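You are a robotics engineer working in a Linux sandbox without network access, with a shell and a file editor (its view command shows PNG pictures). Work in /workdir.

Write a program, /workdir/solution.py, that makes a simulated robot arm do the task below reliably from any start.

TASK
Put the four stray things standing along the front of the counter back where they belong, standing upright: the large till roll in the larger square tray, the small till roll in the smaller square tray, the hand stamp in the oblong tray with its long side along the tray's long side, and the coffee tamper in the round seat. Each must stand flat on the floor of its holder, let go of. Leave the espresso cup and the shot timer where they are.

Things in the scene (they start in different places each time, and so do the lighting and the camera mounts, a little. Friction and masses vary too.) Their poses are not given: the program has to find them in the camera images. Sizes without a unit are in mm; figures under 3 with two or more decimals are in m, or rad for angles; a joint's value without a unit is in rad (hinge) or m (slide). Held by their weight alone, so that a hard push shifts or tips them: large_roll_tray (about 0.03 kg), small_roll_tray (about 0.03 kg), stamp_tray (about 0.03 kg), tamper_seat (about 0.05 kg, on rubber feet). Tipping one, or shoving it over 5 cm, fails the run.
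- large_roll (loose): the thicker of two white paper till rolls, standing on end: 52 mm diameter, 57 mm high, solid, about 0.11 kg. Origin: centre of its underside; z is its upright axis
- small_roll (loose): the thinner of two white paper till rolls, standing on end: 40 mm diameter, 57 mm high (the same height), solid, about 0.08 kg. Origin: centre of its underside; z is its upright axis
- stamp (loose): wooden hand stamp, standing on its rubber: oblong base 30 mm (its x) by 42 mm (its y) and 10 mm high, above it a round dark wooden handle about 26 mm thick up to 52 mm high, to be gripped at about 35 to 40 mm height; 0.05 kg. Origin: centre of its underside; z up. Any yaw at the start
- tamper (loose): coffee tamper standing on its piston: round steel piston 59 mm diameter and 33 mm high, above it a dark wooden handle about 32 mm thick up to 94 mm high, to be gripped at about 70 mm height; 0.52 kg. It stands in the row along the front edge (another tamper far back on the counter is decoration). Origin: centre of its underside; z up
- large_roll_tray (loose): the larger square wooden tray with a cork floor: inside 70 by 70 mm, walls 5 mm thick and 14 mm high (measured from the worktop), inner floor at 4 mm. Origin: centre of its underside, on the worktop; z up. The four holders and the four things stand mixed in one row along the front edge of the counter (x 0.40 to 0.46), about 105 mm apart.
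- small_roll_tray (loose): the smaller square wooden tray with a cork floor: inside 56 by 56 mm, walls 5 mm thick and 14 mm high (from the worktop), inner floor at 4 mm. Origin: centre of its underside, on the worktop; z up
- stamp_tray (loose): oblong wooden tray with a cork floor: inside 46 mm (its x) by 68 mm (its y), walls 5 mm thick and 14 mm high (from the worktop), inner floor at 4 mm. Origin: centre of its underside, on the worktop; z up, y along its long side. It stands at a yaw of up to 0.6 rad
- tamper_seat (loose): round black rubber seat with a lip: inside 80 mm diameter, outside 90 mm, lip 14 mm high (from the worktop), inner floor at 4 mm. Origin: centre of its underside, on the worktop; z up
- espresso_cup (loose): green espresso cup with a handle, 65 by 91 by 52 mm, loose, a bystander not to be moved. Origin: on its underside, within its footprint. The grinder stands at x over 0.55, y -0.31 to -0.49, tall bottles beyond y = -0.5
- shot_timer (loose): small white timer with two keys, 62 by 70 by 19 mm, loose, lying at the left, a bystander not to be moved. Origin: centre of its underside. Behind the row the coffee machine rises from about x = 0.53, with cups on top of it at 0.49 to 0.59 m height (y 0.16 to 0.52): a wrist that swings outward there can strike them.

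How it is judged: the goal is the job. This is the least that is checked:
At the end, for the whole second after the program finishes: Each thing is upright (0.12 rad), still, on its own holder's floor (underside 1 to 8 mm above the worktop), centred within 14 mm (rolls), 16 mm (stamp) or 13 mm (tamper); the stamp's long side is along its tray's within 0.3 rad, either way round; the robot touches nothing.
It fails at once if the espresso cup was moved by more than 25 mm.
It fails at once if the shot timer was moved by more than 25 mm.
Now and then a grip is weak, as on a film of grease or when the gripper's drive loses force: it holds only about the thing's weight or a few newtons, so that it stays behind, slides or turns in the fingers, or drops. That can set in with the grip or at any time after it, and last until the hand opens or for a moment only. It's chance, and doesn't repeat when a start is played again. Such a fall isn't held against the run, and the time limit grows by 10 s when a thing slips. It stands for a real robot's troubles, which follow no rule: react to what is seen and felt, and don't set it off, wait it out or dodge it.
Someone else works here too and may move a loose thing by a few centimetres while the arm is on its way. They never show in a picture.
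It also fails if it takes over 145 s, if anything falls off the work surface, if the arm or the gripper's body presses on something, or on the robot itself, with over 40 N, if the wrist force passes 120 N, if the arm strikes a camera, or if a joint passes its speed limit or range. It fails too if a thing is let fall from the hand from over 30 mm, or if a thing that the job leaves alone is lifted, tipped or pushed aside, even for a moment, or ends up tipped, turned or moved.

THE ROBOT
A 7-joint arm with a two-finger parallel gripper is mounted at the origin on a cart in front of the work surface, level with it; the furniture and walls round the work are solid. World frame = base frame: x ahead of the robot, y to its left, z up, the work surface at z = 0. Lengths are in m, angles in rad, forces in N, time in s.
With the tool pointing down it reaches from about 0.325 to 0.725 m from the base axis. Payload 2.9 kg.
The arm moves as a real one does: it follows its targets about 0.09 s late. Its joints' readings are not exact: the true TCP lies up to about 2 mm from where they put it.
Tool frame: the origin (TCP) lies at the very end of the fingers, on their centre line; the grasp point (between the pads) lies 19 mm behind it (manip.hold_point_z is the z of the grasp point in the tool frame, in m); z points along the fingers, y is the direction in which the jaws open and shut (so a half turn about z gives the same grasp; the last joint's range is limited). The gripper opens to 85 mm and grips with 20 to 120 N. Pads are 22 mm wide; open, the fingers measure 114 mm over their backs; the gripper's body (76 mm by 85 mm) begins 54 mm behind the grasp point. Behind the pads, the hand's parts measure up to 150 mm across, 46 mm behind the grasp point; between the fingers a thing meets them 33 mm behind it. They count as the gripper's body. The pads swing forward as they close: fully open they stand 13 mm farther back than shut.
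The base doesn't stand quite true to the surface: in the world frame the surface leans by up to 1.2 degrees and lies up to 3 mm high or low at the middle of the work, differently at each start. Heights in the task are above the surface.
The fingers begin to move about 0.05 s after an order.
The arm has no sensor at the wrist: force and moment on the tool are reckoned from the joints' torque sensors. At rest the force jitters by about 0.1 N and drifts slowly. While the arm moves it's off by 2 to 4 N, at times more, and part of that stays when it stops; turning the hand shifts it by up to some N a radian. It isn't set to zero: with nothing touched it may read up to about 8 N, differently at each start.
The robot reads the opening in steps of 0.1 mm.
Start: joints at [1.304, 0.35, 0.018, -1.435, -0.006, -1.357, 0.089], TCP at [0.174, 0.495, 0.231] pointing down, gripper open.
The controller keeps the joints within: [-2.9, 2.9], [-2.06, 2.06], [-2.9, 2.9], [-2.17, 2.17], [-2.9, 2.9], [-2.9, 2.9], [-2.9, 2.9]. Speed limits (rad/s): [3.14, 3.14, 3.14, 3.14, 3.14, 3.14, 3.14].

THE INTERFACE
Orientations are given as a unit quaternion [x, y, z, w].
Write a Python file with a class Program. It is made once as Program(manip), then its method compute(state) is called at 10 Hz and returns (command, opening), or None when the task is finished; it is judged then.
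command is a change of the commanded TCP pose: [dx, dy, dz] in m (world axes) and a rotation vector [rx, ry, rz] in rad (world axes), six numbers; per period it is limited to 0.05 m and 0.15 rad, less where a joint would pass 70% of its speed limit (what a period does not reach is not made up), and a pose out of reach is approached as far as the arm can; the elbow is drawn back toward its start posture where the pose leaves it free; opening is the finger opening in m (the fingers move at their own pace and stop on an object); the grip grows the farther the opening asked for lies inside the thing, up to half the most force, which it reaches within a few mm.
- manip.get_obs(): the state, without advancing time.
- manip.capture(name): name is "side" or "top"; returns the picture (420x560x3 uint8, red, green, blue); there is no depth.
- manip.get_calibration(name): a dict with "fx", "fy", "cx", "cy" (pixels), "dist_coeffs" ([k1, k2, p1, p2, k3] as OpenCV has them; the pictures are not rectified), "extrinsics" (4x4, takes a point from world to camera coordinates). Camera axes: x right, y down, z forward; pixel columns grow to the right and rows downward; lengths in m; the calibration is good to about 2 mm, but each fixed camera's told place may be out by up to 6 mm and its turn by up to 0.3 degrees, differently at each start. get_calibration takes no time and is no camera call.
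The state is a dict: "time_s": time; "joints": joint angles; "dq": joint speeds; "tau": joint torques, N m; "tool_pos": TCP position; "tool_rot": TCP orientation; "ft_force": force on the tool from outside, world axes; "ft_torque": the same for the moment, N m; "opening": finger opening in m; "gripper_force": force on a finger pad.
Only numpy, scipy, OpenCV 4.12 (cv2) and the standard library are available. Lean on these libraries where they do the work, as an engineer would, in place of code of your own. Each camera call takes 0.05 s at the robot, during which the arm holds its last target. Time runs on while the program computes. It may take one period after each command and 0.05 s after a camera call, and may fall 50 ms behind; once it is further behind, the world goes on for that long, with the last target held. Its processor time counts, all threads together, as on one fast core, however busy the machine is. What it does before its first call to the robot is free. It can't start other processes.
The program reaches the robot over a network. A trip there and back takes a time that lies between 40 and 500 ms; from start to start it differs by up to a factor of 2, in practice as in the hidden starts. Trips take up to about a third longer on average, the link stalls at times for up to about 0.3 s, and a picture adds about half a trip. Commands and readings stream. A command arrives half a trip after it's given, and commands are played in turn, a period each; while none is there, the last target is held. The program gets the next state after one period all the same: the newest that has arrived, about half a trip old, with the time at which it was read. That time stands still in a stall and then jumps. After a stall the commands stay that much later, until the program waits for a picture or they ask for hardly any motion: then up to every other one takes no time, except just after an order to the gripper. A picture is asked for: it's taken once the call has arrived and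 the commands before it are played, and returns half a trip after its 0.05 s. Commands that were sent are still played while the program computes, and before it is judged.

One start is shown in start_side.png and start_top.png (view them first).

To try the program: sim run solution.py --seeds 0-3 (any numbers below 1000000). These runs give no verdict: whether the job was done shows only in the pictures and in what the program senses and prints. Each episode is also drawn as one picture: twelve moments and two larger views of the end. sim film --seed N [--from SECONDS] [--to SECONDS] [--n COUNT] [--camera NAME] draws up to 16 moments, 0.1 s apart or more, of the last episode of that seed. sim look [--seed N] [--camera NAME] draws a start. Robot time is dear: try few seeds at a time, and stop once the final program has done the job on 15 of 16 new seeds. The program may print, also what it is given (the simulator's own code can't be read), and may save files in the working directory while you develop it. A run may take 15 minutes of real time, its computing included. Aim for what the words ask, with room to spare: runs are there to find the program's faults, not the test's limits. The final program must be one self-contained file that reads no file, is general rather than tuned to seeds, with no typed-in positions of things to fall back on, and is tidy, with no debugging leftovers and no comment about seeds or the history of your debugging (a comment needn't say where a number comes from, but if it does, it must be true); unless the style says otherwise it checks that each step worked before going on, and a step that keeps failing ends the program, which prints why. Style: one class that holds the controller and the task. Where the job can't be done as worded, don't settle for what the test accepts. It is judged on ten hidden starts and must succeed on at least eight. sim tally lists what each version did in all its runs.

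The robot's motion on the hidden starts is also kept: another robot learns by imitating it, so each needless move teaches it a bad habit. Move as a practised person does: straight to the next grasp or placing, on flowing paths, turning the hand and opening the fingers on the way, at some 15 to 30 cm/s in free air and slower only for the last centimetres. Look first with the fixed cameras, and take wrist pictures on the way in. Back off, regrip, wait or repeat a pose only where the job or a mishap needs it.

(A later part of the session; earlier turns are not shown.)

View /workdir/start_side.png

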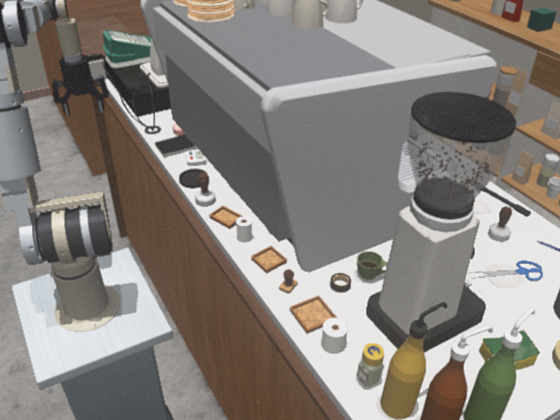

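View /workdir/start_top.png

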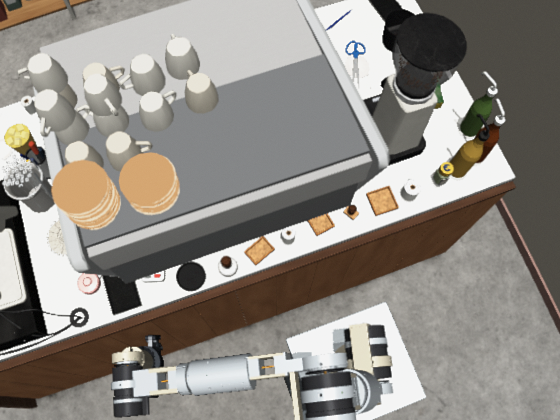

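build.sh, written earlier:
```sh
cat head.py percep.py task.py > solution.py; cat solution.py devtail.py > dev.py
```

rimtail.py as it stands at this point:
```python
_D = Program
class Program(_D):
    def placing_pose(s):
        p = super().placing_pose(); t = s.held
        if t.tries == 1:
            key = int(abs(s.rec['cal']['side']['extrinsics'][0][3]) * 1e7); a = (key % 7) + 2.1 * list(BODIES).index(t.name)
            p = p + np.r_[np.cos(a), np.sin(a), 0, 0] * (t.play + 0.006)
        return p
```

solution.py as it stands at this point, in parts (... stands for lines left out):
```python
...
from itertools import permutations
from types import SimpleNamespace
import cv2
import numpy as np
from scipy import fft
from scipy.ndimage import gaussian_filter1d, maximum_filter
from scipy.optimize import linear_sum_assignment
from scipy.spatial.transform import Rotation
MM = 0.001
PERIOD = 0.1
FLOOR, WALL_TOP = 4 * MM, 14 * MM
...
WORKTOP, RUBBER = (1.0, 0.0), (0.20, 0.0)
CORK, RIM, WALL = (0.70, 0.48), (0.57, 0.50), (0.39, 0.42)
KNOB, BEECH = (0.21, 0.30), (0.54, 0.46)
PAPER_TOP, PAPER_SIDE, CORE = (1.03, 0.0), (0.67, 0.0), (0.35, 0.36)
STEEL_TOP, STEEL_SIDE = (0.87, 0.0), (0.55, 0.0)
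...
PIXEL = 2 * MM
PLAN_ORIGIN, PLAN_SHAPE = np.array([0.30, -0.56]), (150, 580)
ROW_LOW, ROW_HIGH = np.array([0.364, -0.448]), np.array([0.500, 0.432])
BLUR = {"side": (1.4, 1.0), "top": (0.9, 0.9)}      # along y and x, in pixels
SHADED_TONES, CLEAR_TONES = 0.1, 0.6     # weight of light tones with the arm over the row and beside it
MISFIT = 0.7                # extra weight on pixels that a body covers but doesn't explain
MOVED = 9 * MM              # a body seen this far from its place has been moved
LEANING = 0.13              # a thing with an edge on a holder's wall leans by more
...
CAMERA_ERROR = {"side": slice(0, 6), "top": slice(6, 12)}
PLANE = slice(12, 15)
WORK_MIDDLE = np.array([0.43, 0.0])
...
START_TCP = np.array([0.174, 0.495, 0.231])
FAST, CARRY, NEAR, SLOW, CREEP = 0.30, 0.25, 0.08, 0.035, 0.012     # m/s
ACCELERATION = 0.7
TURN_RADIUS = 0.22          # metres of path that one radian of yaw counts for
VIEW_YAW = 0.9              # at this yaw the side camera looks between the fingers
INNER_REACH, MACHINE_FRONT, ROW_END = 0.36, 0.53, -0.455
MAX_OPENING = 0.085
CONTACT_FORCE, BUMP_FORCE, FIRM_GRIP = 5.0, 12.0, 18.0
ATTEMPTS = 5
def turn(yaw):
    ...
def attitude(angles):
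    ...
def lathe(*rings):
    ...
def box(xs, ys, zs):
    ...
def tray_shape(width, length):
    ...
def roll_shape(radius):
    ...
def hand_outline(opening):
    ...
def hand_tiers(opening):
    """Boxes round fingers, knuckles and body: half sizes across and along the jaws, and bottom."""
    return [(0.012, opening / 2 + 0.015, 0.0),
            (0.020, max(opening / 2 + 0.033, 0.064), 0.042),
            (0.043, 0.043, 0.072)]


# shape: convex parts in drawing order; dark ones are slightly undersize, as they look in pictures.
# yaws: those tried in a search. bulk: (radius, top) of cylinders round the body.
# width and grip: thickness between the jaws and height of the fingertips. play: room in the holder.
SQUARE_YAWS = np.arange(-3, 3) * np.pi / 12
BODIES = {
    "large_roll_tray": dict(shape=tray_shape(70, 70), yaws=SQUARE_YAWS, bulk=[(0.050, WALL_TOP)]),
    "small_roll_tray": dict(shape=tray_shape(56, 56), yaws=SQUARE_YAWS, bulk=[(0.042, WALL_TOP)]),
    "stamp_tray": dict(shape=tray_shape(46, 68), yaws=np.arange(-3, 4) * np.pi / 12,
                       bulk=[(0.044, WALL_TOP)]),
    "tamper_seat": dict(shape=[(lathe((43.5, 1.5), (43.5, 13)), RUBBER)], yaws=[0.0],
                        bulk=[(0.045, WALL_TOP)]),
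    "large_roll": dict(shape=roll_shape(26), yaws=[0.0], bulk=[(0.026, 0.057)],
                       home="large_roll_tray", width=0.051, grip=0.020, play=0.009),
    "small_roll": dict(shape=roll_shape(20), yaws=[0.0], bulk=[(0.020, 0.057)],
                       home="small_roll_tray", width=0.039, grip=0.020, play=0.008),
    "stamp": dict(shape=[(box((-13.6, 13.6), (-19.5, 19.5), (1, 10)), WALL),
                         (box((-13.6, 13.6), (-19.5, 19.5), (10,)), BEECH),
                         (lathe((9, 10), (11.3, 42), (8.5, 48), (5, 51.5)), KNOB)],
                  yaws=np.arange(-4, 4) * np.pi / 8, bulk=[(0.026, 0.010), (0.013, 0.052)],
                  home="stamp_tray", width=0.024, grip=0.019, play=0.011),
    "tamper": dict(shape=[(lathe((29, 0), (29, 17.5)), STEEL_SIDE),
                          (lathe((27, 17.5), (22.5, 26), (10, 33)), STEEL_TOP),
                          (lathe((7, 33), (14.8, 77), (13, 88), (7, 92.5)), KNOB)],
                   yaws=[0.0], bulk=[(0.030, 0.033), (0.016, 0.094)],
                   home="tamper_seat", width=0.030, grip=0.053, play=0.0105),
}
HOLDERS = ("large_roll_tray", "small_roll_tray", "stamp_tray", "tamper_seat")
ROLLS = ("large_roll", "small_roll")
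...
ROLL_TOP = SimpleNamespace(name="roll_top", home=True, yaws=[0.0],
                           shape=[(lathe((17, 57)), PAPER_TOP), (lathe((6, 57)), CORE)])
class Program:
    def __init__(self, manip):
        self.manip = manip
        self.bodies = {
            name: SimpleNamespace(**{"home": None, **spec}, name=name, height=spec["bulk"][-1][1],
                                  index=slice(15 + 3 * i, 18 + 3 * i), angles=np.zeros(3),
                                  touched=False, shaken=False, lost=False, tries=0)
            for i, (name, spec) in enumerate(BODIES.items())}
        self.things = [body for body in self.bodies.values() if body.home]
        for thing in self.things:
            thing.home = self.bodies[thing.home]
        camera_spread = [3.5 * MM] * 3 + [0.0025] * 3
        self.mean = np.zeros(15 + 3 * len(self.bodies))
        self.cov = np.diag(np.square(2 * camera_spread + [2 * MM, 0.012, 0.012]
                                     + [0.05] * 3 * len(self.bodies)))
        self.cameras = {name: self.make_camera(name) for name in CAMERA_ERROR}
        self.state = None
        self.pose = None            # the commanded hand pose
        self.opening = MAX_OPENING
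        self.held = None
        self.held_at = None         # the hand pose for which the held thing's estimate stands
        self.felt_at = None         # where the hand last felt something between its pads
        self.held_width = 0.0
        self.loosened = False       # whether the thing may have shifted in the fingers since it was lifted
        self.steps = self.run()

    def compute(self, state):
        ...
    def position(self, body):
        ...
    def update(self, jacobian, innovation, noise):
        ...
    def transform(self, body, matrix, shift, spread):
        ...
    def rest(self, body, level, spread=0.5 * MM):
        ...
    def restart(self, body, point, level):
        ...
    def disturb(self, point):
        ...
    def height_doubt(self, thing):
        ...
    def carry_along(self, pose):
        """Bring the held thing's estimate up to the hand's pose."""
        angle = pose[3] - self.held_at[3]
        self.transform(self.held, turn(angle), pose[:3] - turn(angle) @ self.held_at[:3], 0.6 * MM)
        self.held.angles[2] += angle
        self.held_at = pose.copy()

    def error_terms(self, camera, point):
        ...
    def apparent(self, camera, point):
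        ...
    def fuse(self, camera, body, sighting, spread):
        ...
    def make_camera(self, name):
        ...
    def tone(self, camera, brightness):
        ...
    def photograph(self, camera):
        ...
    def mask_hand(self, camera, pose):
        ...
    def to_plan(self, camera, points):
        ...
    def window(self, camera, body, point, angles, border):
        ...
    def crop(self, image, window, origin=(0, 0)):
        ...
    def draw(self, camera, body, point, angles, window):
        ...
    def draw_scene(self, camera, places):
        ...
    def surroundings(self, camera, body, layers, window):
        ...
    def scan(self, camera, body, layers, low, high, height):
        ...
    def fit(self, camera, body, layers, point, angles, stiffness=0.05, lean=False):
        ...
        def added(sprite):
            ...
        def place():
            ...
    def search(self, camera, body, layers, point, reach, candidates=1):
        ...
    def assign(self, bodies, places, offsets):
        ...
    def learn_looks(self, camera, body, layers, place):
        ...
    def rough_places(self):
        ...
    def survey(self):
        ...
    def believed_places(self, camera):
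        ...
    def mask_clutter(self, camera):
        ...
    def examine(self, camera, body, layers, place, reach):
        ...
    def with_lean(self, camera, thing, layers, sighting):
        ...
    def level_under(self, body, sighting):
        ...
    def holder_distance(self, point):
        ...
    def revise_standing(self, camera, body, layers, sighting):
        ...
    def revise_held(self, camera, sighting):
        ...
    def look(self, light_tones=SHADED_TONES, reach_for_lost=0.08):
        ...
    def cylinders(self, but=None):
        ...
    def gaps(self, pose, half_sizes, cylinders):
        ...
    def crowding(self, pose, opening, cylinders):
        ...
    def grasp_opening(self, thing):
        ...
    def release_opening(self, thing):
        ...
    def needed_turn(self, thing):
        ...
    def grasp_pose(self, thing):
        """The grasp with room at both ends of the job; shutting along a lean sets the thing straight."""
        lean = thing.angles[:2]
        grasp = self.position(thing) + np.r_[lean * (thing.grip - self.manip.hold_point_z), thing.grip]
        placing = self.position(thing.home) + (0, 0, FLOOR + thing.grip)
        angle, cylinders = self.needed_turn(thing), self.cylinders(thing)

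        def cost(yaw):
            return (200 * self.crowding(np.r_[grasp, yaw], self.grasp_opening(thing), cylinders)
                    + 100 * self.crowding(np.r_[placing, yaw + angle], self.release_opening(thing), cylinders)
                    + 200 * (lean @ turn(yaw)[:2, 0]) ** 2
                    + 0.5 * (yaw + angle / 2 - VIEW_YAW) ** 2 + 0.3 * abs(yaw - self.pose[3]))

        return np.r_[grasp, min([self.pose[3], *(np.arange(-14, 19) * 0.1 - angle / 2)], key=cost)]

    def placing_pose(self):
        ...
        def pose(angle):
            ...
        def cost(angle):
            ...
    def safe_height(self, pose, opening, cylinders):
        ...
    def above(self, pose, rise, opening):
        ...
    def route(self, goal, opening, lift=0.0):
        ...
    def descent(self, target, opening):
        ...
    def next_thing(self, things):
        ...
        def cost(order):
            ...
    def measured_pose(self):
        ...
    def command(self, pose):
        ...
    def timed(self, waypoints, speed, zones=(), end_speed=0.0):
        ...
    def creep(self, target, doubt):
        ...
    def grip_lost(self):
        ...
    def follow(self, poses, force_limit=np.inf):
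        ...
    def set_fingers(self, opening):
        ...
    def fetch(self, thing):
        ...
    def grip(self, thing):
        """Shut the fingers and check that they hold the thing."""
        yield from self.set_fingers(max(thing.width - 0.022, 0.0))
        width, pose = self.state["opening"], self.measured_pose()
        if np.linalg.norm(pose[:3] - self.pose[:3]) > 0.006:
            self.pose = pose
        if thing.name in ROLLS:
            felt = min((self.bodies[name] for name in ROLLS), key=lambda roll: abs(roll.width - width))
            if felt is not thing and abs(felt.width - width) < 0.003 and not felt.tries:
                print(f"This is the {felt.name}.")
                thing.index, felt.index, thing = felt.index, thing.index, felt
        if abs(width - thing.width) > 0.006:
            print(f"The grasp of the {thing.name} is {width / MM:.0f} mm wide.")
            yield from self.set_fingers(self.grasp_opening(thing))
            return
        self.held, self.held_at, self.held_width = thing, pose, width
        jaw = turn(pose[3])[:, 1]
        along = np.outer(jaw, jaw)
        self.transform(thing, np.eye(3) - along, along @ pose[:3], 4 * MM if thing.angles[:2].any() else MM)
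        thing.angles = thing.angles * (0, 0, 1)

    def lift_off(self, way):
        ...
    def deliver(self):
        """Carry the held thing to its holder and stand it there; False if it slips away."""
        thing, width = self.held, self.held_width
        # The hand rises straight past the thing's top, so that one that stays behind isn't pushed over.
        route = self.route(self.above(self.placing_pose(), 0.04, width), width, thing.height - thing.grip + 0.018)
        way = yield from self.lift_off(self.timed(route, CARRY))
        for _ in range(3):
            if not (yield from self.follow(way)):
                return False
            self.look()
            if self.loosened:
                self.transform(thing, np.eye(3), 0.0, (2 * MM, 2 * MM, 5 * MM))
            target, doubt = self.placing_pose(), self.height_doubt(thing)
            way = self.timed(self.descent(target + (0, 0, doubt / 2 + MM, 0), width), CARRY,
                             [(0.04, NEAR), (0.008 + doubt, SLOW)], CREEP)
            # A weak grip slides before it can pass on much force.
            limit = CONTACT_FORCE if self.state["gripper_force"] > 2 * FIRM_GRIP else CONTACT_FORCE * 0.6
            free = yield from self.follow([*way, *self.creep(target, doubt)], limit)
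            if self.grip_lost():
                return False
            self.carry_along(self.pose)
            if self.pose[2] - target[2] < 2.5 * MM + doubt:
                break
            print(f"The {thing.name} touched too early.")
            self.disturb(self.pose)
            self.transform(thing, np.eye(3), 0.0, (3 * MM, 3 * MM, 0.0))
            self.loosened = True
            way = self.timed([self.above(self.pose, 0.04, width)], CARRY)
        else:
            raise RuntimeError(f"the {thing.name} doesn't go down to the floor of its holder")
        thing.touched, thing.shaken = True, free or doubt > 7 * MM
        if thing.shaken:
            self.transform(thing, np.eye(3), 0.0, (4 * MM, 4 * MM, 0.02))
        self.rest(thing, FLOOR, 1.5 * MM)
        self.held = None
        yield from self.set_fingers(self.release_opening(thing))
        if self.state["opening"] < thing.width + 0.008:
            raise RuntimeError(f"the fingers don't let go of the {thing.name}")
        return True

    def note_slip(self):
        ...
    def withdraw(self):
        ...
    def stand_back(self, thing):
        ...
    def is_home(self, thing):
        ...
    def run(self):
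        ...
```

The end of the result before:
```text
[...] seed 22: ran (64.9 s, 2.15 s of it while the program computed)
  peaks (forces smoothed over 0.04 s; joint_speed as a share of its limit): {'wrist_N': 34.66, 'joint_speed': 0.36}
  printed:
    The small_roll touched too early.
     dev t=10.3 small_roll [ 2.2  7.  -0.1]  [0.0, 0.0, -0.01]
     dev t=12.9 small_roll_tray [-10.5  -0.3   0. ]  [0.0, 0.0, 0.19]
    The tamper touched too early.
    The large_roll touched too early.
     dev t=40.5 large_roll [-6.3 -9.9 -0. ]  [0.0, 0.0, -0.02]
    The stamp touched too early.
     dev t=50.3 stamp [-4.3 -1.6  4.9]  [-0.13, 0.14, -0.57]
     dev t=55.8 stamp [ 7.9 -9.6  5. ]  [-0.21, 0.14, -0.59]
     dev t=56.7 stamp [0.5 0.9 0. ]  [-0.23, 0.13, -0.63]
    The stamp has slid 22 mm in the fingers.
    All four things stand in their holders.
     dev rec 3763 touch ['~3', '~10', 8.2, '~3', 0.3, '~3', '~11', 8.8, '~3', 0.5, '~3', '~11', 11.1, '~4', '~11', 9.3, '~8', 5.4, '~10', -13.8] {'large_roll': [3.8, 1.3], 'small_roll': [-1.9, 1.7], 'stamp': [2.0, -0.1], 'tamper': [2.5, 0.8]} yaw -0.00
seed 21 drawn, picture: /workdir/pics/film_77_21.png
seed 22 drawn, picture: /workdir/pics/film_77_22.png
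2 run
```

```bash
cd /workdir && export OMP_NUM_THREADS=1; python3 replay.py 6075 n | grep -E 'look|tamper|lean|stamp' | head -120; python3 -c "
import cv2;a=cv2.imread('a.png');print(a.shape);h=198
import numpy as np
idx=[2,3,4,5,6,7,9,12,13,14,15,16,20,21]
rows=[a[i*h:(i+1)*h,:954] for i in range(a.shape[0]//h)]
if len(rows)%2: rows.append(rows[0]*0)
n=len(rows)//2
cv2.imwrite('a.png',np.hstack([np.vstack(rows[:n]),np.vstack(rows[n:])]))"
```

View /workdir/a.png

```text
look 3.0 [439.   53.1 122.9 900. ]
         stamp_tray [-0.3 -0.9] m 0.98 sh 1.00 g 237/236 ang [0.0, 0.0, 0.19] 
        tamper_seat [ 0.4 -0.9] m 0.91 sh 0.93 g 67/66 ang [0.0, 0.0, 0.0] 
              stamp [-0.5 -0.4] m 0.75 sh 1.00 g 54/54 ang [0.0, 0.0, 0.33] 
             tamper [-0.3 -0.4] m 0.81 sh 1.00 g 59/60 ang [0.0, 0.0, 0.0] 
look 6.0 [443.3 -38.1  96.8 889.8]
         stamp_tray [-0.3 -0.9] m 0.97 sh 1.00 g 236/236 ang [0.0, 0.0, 0.19] 
        tamper_seat [0.4 1.4] m 1.05 sh 0.76 g 62/62 ang [0.0, 0.0, 0.0] 
              stamp [-0.6 -0.2] m 0.90 sh 1.00 g 65/65 ang [0.0, 0.0, 0.33] 
             tamper [-3.4  4.7] m 0.76 sh 0.39 g 27/15 ang [0.0, 0.0, -0.01] HELD
look 7.7 [445.2 -39.8 107.  780.5]
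         stamp_tray [-0.3 -0.9] m 0.97 sh 1.00 g 236/236 ang [0.0, 0.0, 0.19] 
        tamper_seat [-3.5  7.2] m 1.10 sh 0.85 g 73/63 ang [0.0, 0.0, 0.0] touched
              stamp [-0.5 -0.3] m 0.89 sh 1.00 g 64/64 ang [0.0, 0.0, 0.32] 
             tamper [-3.4  1.8] m 0.64 sh 0.31 g 17/13 ang [0.0, 0.0, -0.12] HELD
look 10.4 [441.7 -34.7 142.8 773.1]
         stamp_tray [-0.3 -0.9] m 0.97 sh 1.00 g 235/235 ang [0.0, 0.0, 0.19] 
        tamper_seat [-0.8  1. ] m 0.97 sh 0.41 g 31/31 ang [0.0, 0.0, 0.0] 
              stamp [-0.6 -0.4] m 0.89 sh 1.00 g 64/64 ang [0.0, 0.0, 0.32] 
             tamper [ 7.1 -0.8] m 0.37 sh 0.94 g 35/-1 ang [0.0, 0.0, -0.12] touched
   lean tamper [0.09, -0.2, -0.12] m 0.38 -> 0.77
look 13.6 [450.6 -48.7  97.5 491.6]
         stamp_tray [-0.3 -0.9] m 0.97 sh 1.00 g 236/236 ang [0.0, 0.0, 0.19] 
        tamper_seat [-1.3  1.9] m 1.11 sh 0.75 g 65/64 ang [0.0, 0.0, 0.0] 
              stamp [-0.5 -0.3] m 0.89 sh 1.00 g 64/64 ang [0.0, 0.0, 0.32] 
             tamper hidden HELD
look 16.9 [ 437.7 -162.8   88.1  600. ]
         stamp_tray [-0.3 -1. ] m 0.98 sh 1.00 g 237/236 ang [0.0, 0.0, 0.19] 
        tamper_seat hidden 
              stamp [-0.5 -0.3] m 0.89 sh 1.00 g 64/64 ang [0.0, 0.0, 0.32] 
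             tamper hidden touched
look 20.9 [420.9 174.6  62.2 591.8]
         stamp_tray [-0.3 -0.9] m 0.97 sh 1.00 g 236/236 ang [0.0, 0.0, 0.19] 
        tamper_seat [-1.4  0.5] m 0.62 sh 0.33 g 16/16 ang [0.0, 0.0, 0.0] 
              stamp hidden 
             tamper [-1.1  9.7] m 0.48 sh 0.93 g 46/32 ang [0.0, 0.0, -0.12] touched
        tamper_seat [-1.4  1.1] m 0.90 sh 0.39 g 27/27 ang [0.0, 0.0, 0.0] 
             tamper [0.  0.5] m 0.48 sh 0.93 g 45/45 ang [0.0, 0.0, -0.12] touched
   lean tamper [0.07, -0.17, -0.12] m 0.48 -> 0.80
look 22.7 [420.8 175.   73.2 585.7]
         stamp_tray [-0.3 -0.9] m 0.98 sh 1.00 g 237/236 ang [0.0, 0.0, 0.19] 
        tamper_seat [-1.6  1.2] m 1.00 sh 0.42 g 33/32 ang [0.0, 0.0, 0.0] 
              stamp [ 1.3 -1.2] m 0.81 sh 0.41 g 24/23 ang [0.0, 0.0, 0.33] 
             tamper [0.1 0.5] m 0.78 sh 0.90 g 66/66 ang [0.07, -0.17, -0.12] 
   lean tamper [0.08, -0.17, -0.12] m 0.43 -> 0.79
look 25.7 [414.2 254.9  79.1 971.1]
         stamp_tray [-0.3 -0.9] m 0.98 sh 1.00 g 236/236 ang [0.0, 0.0, 0.19] 
        tamper_seat [-1.6  1.3] m 1.00 sh 0.43 g 34/32 ang [0.0, 0.0, 0.0] 
              stamp [0.5 0.1] m 1.01 sh 0.76 g 56/56 ang [0.0, 0.0, 0.33] 
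             tamper [0.  0.3] m 0.79 sh 0.89 g 68/68 ang [0.08, -0.17, -0.12] 
              stamp [ 0.9 -0.3] m 1.08 sh 0.69 g 54/54 ang [0.0, 0.0, 0.33] 
   lean large_roll [0.09, 0.02, -0.01] m 0.93 -> 0.93
   lean tamper [0.08, -0.18, -0.12] m 0.45 -> 0.80
look 30.7 [ 471.5 -272.2   65.   923.3]
         stamp_tray [ 0.6 -0.2] m 0.96 sh 0.92 g 214/214 ang [0.0, 0.0, 0.17] 
        tamper_seat [-1.6  0. ] m 1.47 sh 0.44 g 51/50 ang [0.0, 0.0, 0.0] 
              stamp [-3.1  0.9] m 1.17 sh 0.54 g 38/36 ang [0.0, 0.0, 0.18] HELD
             tamper [0.4 1.3] m 0.74 sh 0.89 g 62/62 ang [0.08, -0.18, -0.12] 
   lean tamper [0.08, -0.2, -0.12] m 0.35 -> 0.76
look 32.5 [ 472.2 -272.6   74.4  923.3]
         stamp_tray [ 0.5 -0.3] m 0.95 sh 0.98 g 226/225 ang [0.0, 0.0, 0.16] touched
        tamper_seat [-1.7  0.1] m 1.47 sh 0.46 g 53/52 ang [0.0, 0.0, 0.0] 
              stamp [-3.9 -4.3] m 1.17 sh 0.70 g 54/48 ang [0.0, 0.0, 0.18] HELD
             tamper [0.  0.3] m 0.76 sh 0.89 g 63/64 ang [0.08, -0.2, -0.12] 
   lean tamper [0.09, -0.2, -0.12] m 0.35 -> 0.77
look 35.9 [ 472.4 -273.   103.     0. ]
         stamp_tray [ 1.3 -0.8] m 0.86 sh 0.64 g 133/130 ang [0.0, 0.0, 0.16] 
        tamper_seat [-1.5  0.2] m 1.49 sh 0.46 g 54/53 ang [0.0, 0.0, 0.0] 
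              stamp [-17.   -5.3] m -0.04 sh 1.00 g -0/-32 ang [0.0, 0.0, 0.17] touched
             tamper [-0.3 -0.1] m 0.76 sh 0.89 g 63/62 ang [0.09, -0.2, -0.12] 
   lean stamp [0.01, 0.02, 0.19] m 0.22 -> 0.22
   lean tamper [0.09, -0.21, -0.12] m 0.32 -> 0.75
look 37.3 [ 440.7 -378.6   90.1  600. ]
         stamp_tray [ 1.5 -0.3] m 0.83 sh 0.32 g 63/60 ang [0.0, 0.0, 0.18] 
        tamper_seat [-1.6  1.3] m 0.98 sh 0.45 g 35/34 ang [0.0, 0.0, 0.0] 
              stamp hidden 
             tamper [ 0.1 -0.6] m 0.80 sh 0.89 g 67/67 ang [0.09, -0.21, -0.12] 
   lean tamper [0.08, -0.16, -0.12] m 0.43 -> 0.78
look 42.8 [423.9 353.9  60.2 593.3]
         stamp_tray [ 0.6 -1.2] m 0.90 sh 0.45 g 99/97 ang [0.0, 0.0, 0.15] 
        tamper_seat [-1.6  1.3] m 1.00 sh 0.43 g 33/32 ang [0.0, 0.0, 0.0] 
              stamp [-0.6 -0.5] m -0.54 sh 1.00 g -6/-6 ang [0.0, 0.0, 0.17] 
             tamper [0.  0.3] m 0.78 sh 0.89 g 67/68 ang [0.08, -0.16, -0.12] 
   lean tamper [0.08, -0.17, -0.12] m 0.45 -> 0.80
look 44.6 [424.6 353.5  71.3 588.5]
         stamp_tray [ 0.6 -1.2] m 0.92 sh 0.45 g 101/99 ang [0.0, 0.0, 0.15] 
        tamper_seat [-1.6  1.3] m 1.00 sh 0.43 g 33/32 ang [0.0, 0.0, 0.0] 
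              stamp [-0.6 -0.3] m -0.50 sh 1.00 g -6/-6 ang [0.0, 0.0, 0.17] 
             tamper [0.2 0.4] m 0.79 sh 0.89 g 67/67 ang [0.08, -0.17, -0.12] 
   lean stamp [0.04, -0.01, 0.21] m -0.49 -> -0.49
   lean tamper [0.08, -0.17, -0.12] m 0.45 -> 0.79
look 48.0 [424.5 355.5 102.  600. ]
         stamp_tray [ 0.6 -1.2] m 0.91 sh 0.45 g 100/98 ang [0.0, 0.0, 0.15] 
        tamper_seat [-1.6  1.3] m 1.00 sh 0.43 g 34/33 ang [0.0, 0.0, 0.0] 
              stamp [-0.8 -0.1] m -0.53 sh 1.00 g -6/-6 ang [0.0, 0.0, 0.17] 
             tamper [-0.  0.] m 0.81 sh 0.89 g 69/69 ang [0.08, -0.17, -0.12] 
   lean small_roll [0.08, 0.2, -0.01] m 0.96 -> 1.01
   lean stamp [0.02, -0.01, 0.2] m -0.53 -> -0.53
   lean tamper [0.08, -0.17, -0.12] m 0.47 -> 0.82
look 49.5 [423.5 184.4  88.6 600. ]
         stamp_tray [ 0.6 -1.2] m 0.92 sh 0.45 g 101/99 ang [0.0, 0.0, 0.15] 
        tamper_seat [-1.6  1.3] m 1.00 sh 0.43 g 34/32 ang [0.0, 0.0, 0.0] 
              stamp [-0.7 -0.2] m -0.52 sh 1.00 g -6/-6 ang [0.0, 0.0, 0.17] 
             tamper [-0.1 -0. ] m 0.76 sh 0.89 g 65/65 ang [0.08, -0.17, -0.12] 
   lean stamp [0.03, -0.01, 0.21] m -0.51 -> -0.51
   lean tamper [0.09, -0.16, -0.12] m 0.40 -> 0.76
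look 52.4 [428.8 161.7  61.8 579.4]
         stamp_tray [ 0.6 -1.2] m 0.91 sh 0.45 g 99/97 ang [0.0, 0.0, 0.15] 
        tamper_seat [-1.6  1.2] m 1.00 sh 0.43 g 34/32 ang [0.0, 0.0, 0.0] 
              stamp [-1.  -0.4] m -0.51 sh 1.00 g -6/-6 ang [0.0, 0.0, 0.17] 
             tamper [0.  0.2] m 0.79 sh 0.88 g 67/68 ang [0.09, -0.16, -0.12] 
   lean stamp [0.03, 0.01, 0.21] m -0.50 -> -0.51
   lean tamper [0.08, -0.17, -0.12] m 0.44 -> 0.79
look 56.9 [450.1 -47.5 132.6 500. ]
         stamp_tray [ 0.6 -1.2] m 0.89 sh 0.45 g 98/96 ang [0.0, 0.0, 0.15] 
        tamper_seat [-1.6  1.3] m 1.00 sh 0.43 g 33/32 ang [0.0, 0.0, 0.0] 
              stamp [-0.6 -0.5] m -0.53 sh 1.00 g -6/-6 ang [0.0, 0.0, 0.17] 
             tamper [-0.1 -0.1] m 0.76 sh 0.90 g 65/65 ang [0.08, -0.17, -0.12] 
   lean stamp [0.02, -0.01, 0.2] m -0.51 -> -0.51
   lean tamper [0.08, -0.19, -0.12] m 0.42 -> 0.77
(4356, 1908, 3)
```

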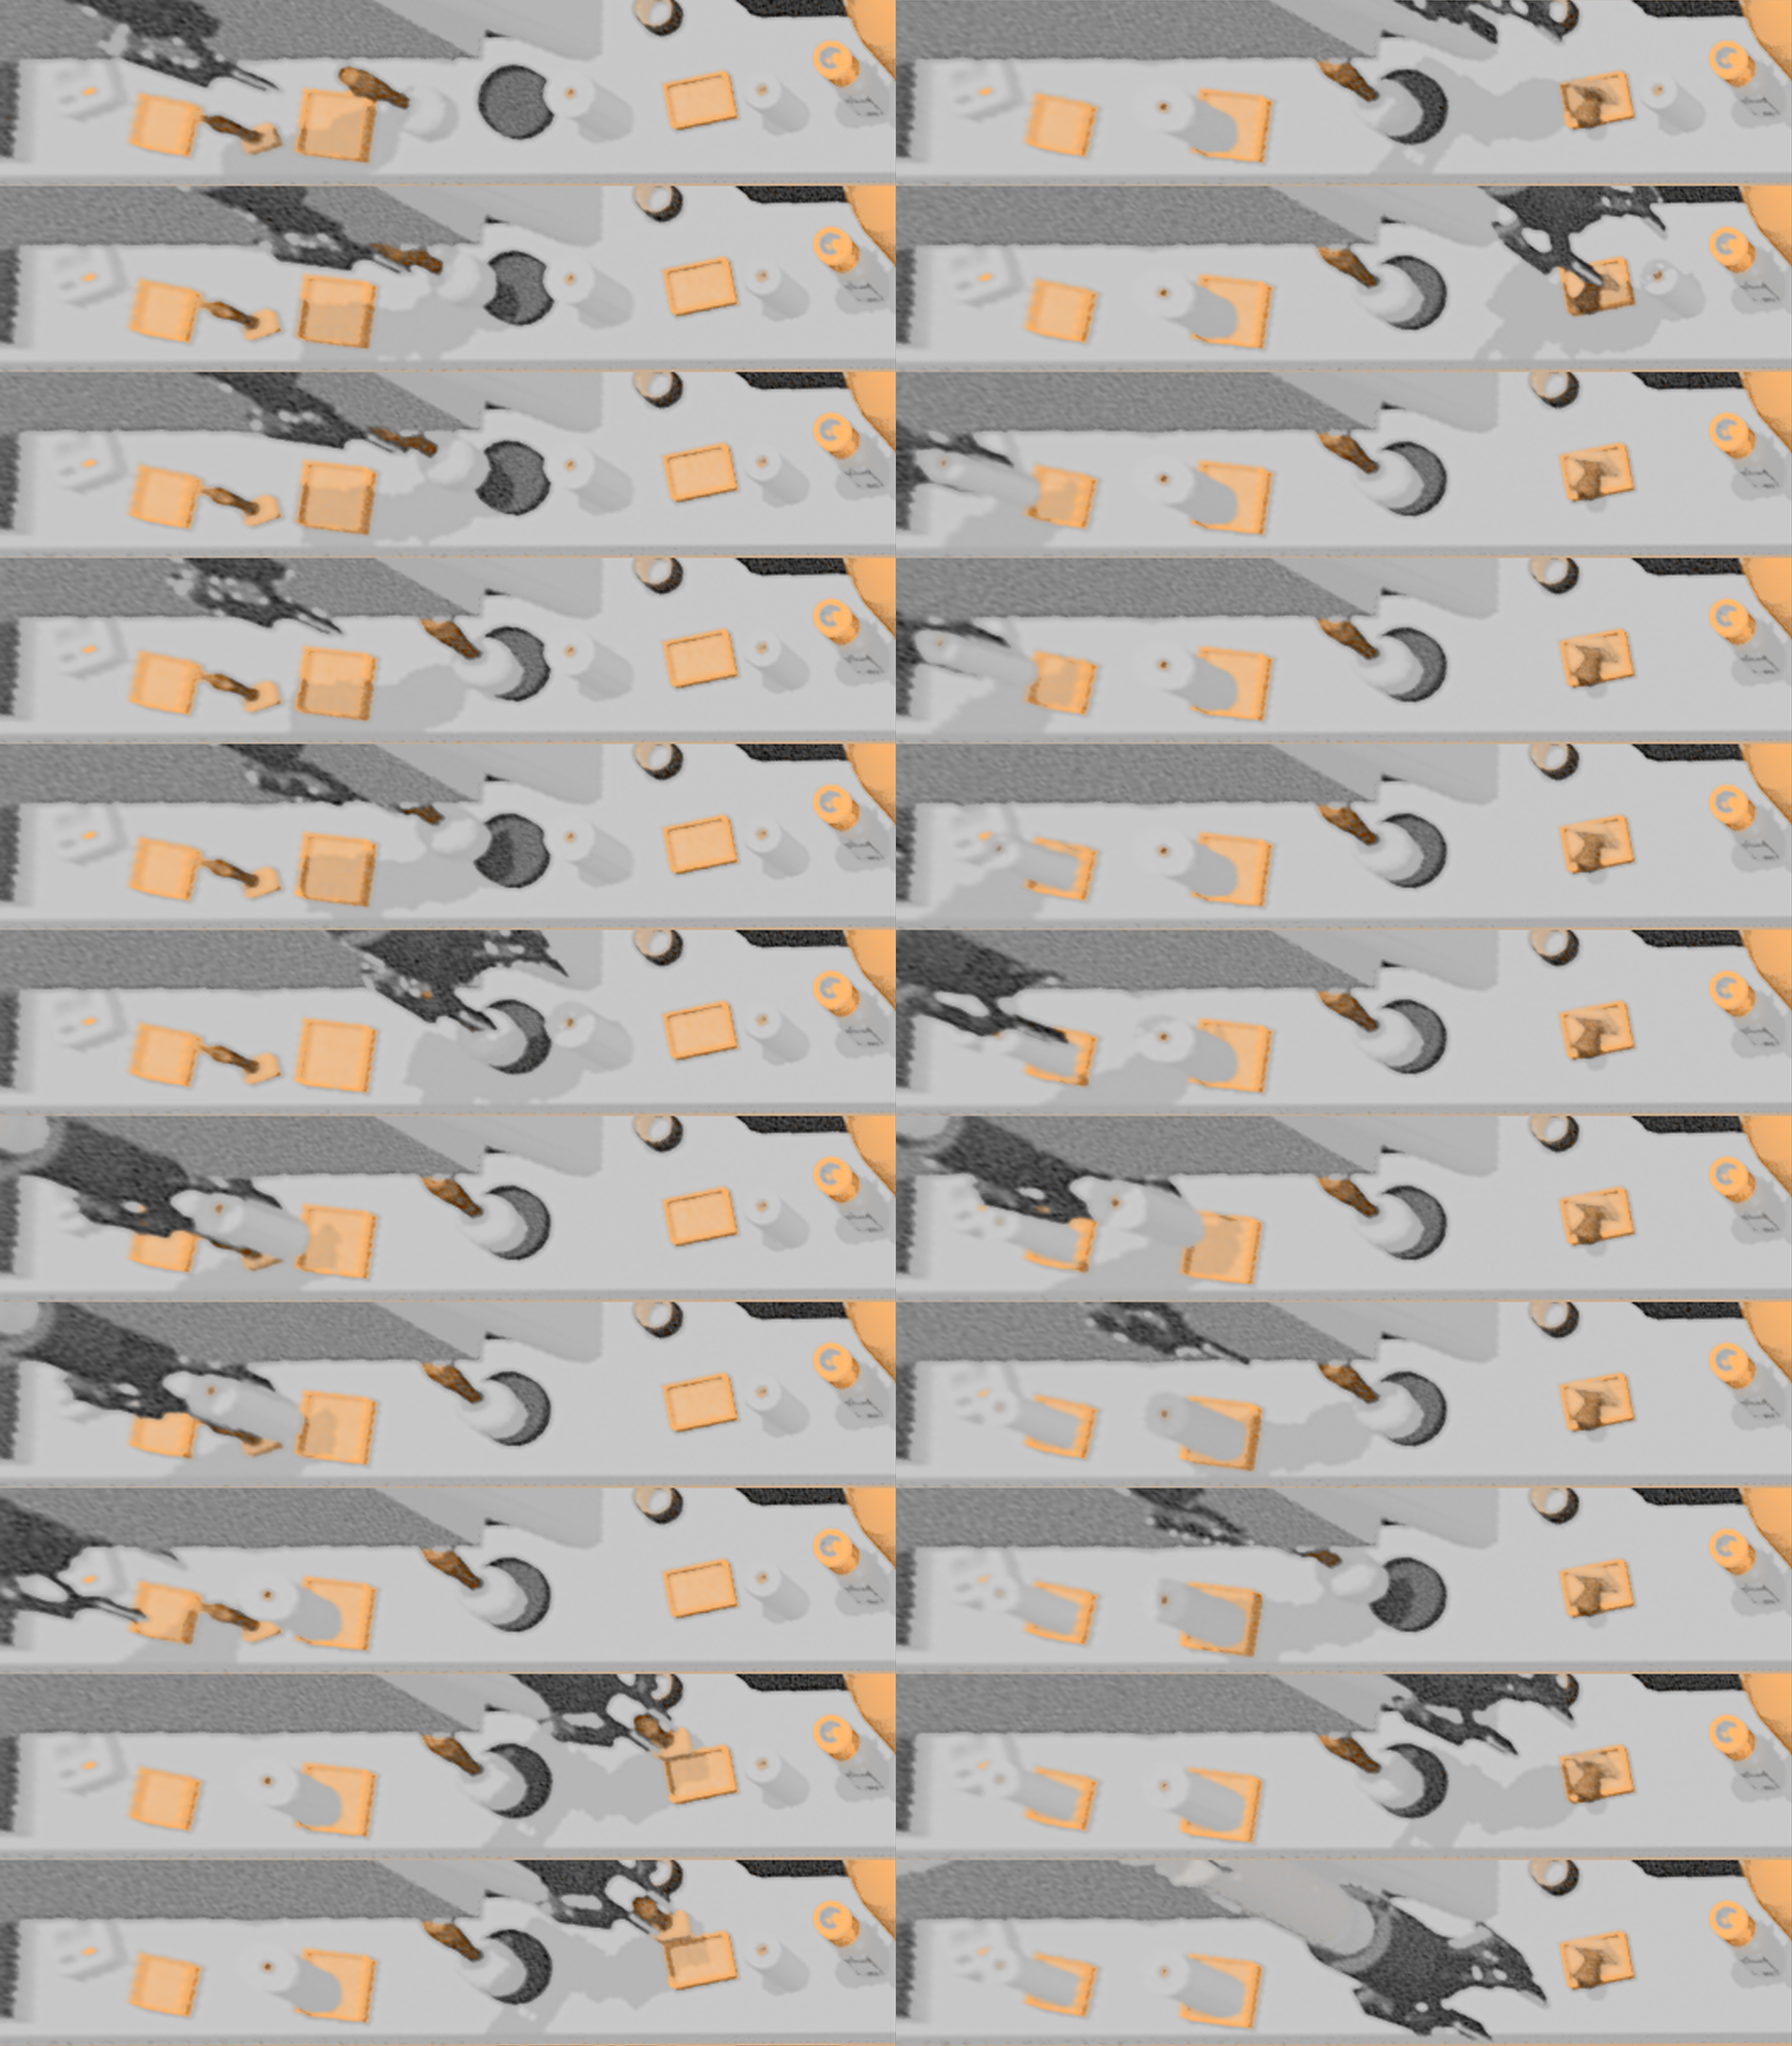

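```bash
cd /workdir && export OMP_NUM_THREADS=1; python3 - <<'E'
s=open('solution.py').read()
def rep(a,b,n=1):
    global s
    assert s.count(a)==n,(s.count(a),a)
    s=s.replace(a,b)
rep('''# width and grip: thickness between the jaws and height of the fingertips. play: room in the holder.
''','''# width and grip: thickness between the jaws and height of the fingertips. play: room in the holder.
# knob: height at which a handle is thickest.
''')
rep('grip=0.019, play=0.011)','grip=0.019, play=0.011, knob=0.042)')
rep('grip=0.053, play=0.0105)','grip=0.053, play=0.0105, knob=0.077)')
rep('{"home": None, **spec}, name=name, height=spec["bulk"][-1][1],\n                                  index=slice(15 + 3 * i, 18 + 3 * i), angles=np.zeros(3),\n                                  touched=False, shaken=False, lost=False, tries=0)',
    '{"home": None, "knob": 0.0, **spec}, name=name,\n                                  height=spec["bulk"][-1][1], index=slice(15 + 3 * i, 18 + 3 * i),\n                                  angles=np.zeros(3), touched=False, shaken=False, lost=False, tries=0)')
rep('''        self.held.angles[2] += angle
''','''        self.held.angles = turn(angle) @ self.held.angles + (0, 0, angle)
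''')
rep('''        self.transform(thing, np.eye(3) - along, along @ pose[:3], 4 * MM if thing.angles[:2].any() else MM)
        thing.angles = thing.angles * (0, 0, 1)
''','''        self.transform(thing, np.eye(3) - along, along @ (pose[:3] - thing.angles * (1, 1, 0) * thing.knob),
                       4 * MM if thing.angles[:2].any() else MM)
        if not thing.knob:          # the pads set a leaning roll straight
            thing.angles = np.zeros(3)
''')
rep('''        self.held = None
        yield from self.set_fingers(self.release_opening(thing))
''','''        self.held, thing.angles = None, thing.angles * (0, 0, 1)
        yield from self.set_fingers(self.release_opening(thing))
''')
rep("shutting along a lean sets the thing straight.","the jaws shut along any lean.")
open('solution.py','w').write(s)
E
sed -i 's/if t.tries == 1:/if t.tries == 1 and t.name == "tamper":/' rimtail.py; sh build.sh; cat dev.py rimtail.py > rim.py; sim run rim.py --seeds 21 2>&1
```

```text
seed 21: ran (42.68 s, 0.97 s of it while the program computed)
  peaks (forces smoothed over 0.04 s; joint_speed as a share of its limit): {'wrist_N': 35.45, 'joint_speed': 0.3}
  printed:
    The tamper touched too early.
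     dev t=11.2 tamper [3.2 2.7 4.8]  [0.07, -0.21, -0.32]
    All four things stand in their holders.
     dev rec 6075 touch ['~3', '~10', 10.2, '~8', 4.6, '~3', 0.9, '~4', 0.4, '~5', 1.5] {'large_roll': [-0.4, 1.9], 'small_roll': [0.9, 1.5], 'stamp': [-0.8, -0.2], 'tamper': [-2.8, 1.4]} yaw -0.00
seed 21 drawn, picture: /workdir/pics/film_78_21.png
1 run
```

```bash
cd /workdir && awk 'length>116{print FILENAME":"FNR": "length}' solution.py; python3 -m pyflakes solution.py 2>&1 | head; for n in $(grep -oE '^[A-Z_, ]+ =' solution.py | tr -d '=,' ); do c=$(grep -cw $n solution.py); [ $c -lt 2 ] && echo unused $n; done; for n in $(grep -oE 'def [a-z_]+' solution.py | cut -c5-); do c=$(grep -cw $n solution.py); [ $c -lt 2 ] && echo unused $n; done; grep -n '#' solution.py; sed -n '/def assign/,/def believed_places/p' solution.py
```

```text
solution.py:483: 118
unused __init__
unused compute
22:# Looks of the surfaces: (brightness relative to the worktop, redness).
29:# Plan view: rows run along x and columns along y.
33:BLUR = {"side": (1.4, 1.0), "top": (0.9, 0.9)}      # along y and x, in pixels
34:SHADED_TONES, CLEAR_TONES = 0.1, 0.6     # weight of light tones with the arm over the row and beside it
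35:MISFIT = 0.7                # extra weight on pixels that a body covers but doesn't explain
36:MOVED = 9 * MM              # a body seen this far from its place has been moved
37:LEANING = 0.13              # a thing with an edge on a holder's wall leans by more
39:# Layout of the filter's state: two camera errors, the worktop's plane, then the bodies.
44:# A hand pose is (x, y, z, yaw) with the fingers down; at yaw 0 the jaws shut along y.
46:FAST, CARRY, NEAR, SLOW, CREEP = 0.30, 0.25, 0.08, 0.035, 0.012     # m/s
48:TURN_RADIUS = 0.22          # metres of path that one radian of yaw counts for
49:VIEW_YAW = 0.9              # at this yaw the side camera looks between the fingers
109:# shape: convex parts in drawing order; dark ones are slightly undersize, as they look in pictures.
110:# yaws: those tried in a search. bulk: (radius, top) of cylinders round the body.
111:# width and grip: thickness between the jaws and height of the fingertips. play: room in the holder.
112:# knob: height at which a handle is thickest.
138:# What both rolls show in any light: the brown core in the white top.
160:        self.pose = None            # the commanded hand pose
163:        self.held_at = None         # the hand pose for which the held thing's estimate stands
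164:        self.felt_at = None         # where the hand last felt something between its pads
166:        self.loosened = False       # whether the thing may have shifted in the fingers since it was lifted
180:    # ---- Estimation ----
249:    # ---- Pictures and drawings ----
276:            # Long dark stretches are the counter's front and the machine, which hides part of the row.
282:            # The darkest patch in the row is the rubber seat.
287:        # Redness is a ratio, which shadows hardly change, and ignores the faint tints of the lamps.
354:                if other.home:      # the fringe of a knob or core could pass for a roll's core
360:    # ---- Finding bodies ----
400:        values, gains = np.zeros(len(prior)), []    # shift in pixels, free angles, three tints
477:        # The last term is the background, which may lie in shadow.
493:        offsets = {name: np.zeros(3) for name in self.cameras}      # by which the cameras disagree
513:        for camera in cameras:      # the holders once more, now that it is known what hides them
621:        if np.linalg.norm(pose[:3] - self.pose[:3]) > 0.008:    # the reading is older than the picture
628:        # One moved body spoils its neighbours' sightings: adopt the best change, then examine them again.
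648:    # ---- Planning ----
768:    # ---- Control ----
841:    # ---- The task ----
887:        if not thing.knob:          # the pads set a leaning roll straight
908:        # The hand rises straight past the thing's top, so that one that stays behind isn't pushed over.
920:            # A weak grip slides before it can pass on much force.
    def assign(self, bodies, places, offsets):
        """Points at which the bodies best explain what the placed ones leave unexplained."""
        gains = 0
        for camera in self.cameras.values():
            layers, offset = self.draw_scene(camera, places[camera.name]), offsets[camera.name][:2]
            scans = [self.scan(camera, body, layers, ROW_LOW + offset, ROW_HIGH + offset, 0.0)[0]
                     for body in bodies]
            gains = gains + maximum_filter(scans, (1, 5, 5))
        grid = np.indices(gains.shape[1:]).reshape(2, -1).T * 2 * PIXEL + ROW_LOW
        best = gains.max(axis=0)
        unclaimed = np.where(best == maximum_filter(best, 13), best, -1e6).ravel()
        gains = gains.reshape(len(bodies), -1)
        for place in places["side"].values():
            unclaimed[np.linalg.norm(grid - (place.point - offsets["side"])[:2], axis=1) < 0.06] = -np.inf
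        spots = []
        for _ in range(len(bodies) + 2):
            distance = np.linalg.norm(grid - grid[unclaimed.argmax()], axis=1)
            spots.append(distance < 0.02)
            unclaimed[distance < 0.075] = -np.inf
        table = [[gain[spot].max() for spot in spots] for gain in gains]
        return [np.r_[grid[spots[j]][gains[i, spots[j]].argmax()], 0.0]
                for i, j in zip(*linear_sum_assignment(table, maximize=True))]

    def learn_looks(self, camera, body, layers, place):
        """Take the looks of the body's surfaces in this light from the picture; returns how well they fit."""
        window = self.window(camera, body, place.point, place.angles, 3)
        image, behind, weight = self.surroundings(camera, body, layers, window)
        looks = list({look: None for _, look in body.shape})
        marked = (SimpleNamespace(name=None, shape=[(part, (0.0, float(own == look))) for part, own in body.shape])
                  for look in looks)
        covers = np.dstack([self.draw(camera, one, place.point, place.angles, window)[..., 1] for one in marked])
        # The last term is the background, which may lie in shadow.
        backdrop = (1 - covers.sum(axis=2, keepdims=True)) * behind
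        learnt, gain = [], 0.0
        for channel, usual in enumerate(np.transpose([*looks, (1.0, 1.0)])):
            terms = np.dstack([covers, backdrop[..., channel]]).reshape(-1, len(usual))
            seen, empty, w = image[..., channel].ravel(), behind[..., channel].ravel(), weight.ravel()
            values = np.linalg.solve((terms.T * w) @ terms + 5 * np.eye(len(usual)), terms.T @ (w * seen) + 5 * usual)
            gain += w @ ((seen - values[-1] * empty) ** 2 - (seen - terms @ values) ** 2)
            learnt.append(values)
        camera.looks.update({(body.name, look): new for look, new in zip(looks, zip(*learnt))})
        return gain

    def rough_places(self):
        """For each camera, where the bodies appear: first the holders, then the things in front of them."""
        cameras = list(self.cameras.values())
        places = {name: {} for name in self.cameras}
        offsets = {name: np.zeros(3) for name in self.cameras}      # by which the cameras disagree
        for names in (HOLDERS, ROLLS, ["tamper"], ["stamp"]):
            bodies = [ROLL_TOP if names is ROLLS else self.bodies[name] for name in names]
            points = self.assign(bodies, places, offsets)
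            scenes = [self.draw_scene(camera, places[camera.name]) for camera in cameras]
            found = [[self.search(camera, body, [] if body is ROLL_TOP else layers,
                                  point + offsets[camera.name], 0.02 if names is HOLDERS else 0.016)
                      for camera, layers in zip(cameras, scenes)] for body, point in zip(bodies, points)]
            if names is HOLDERS:
                half = np.median([side.point - top.point for side, top in found], axis=0) / 2
                offsets = {"side": half, "top": -half}
            if names is ROLLS:
                names = max(permutations(ROLLS), key=lambda order: sum(
                    self.learn_looks(camera, self.bodies[name], layers, sighting)
                    for name, pair in zip(order, found) for camera, layers, sighting in zip(cameras, scenes, pair)))
            for name, pair in zip(names, found):
                if max(sighting.score for sighting in pair) < 0.15:
                    raise RuntimeError(f"neither camera shows the {name}")
                for camera, sighting in zip(cameras, pair):
                    places[camera.name][name] = sighting
        for camera in cameras:      # the holders once more, now that it is known what hides them
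            seen = places[camera.name]
            layers = self.draw_scene(camera, seen)
            seen.update({name: self.search(camera, self.bodies[name], layers, seen[name].point, 0.012)
                         for name in HOLDERS})
        return places

    def survey(self):
        """Find all eight bodies with both cameras."""
        for camera in self.cameras.values():
            self.photograph(camera)
        places = self.rough_places()
        for name, body in self.bodies.items():
            clearest = max((seen[name] for seen in places.values()), key=lambda sighting: sighting.score)
            self.restart(body, clearest.point, 0.0)
            body.angles = clearest.angles
        for camera in self.cameras.values():
            seen = places[camera.name]
            for name, rough in seen.items():
                self.learn_looks(camera, self.bodies[name], self.draw_scene(camera, seen), rough)
            layers = self.draw_scene(camera, seen)
            for name, rough in seen.items():
                if rough.share > 0.4 and rough.match > -0.5:
                    sighting = self.fit(camera, self.bodies[name], layers, rough.point, rough.angles)
                    self.fuse(camera, self.bodies[name], sighting, MM)
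        self.mask_clutter(self.cameras["side"])

    def believed_places(self, camera):
```

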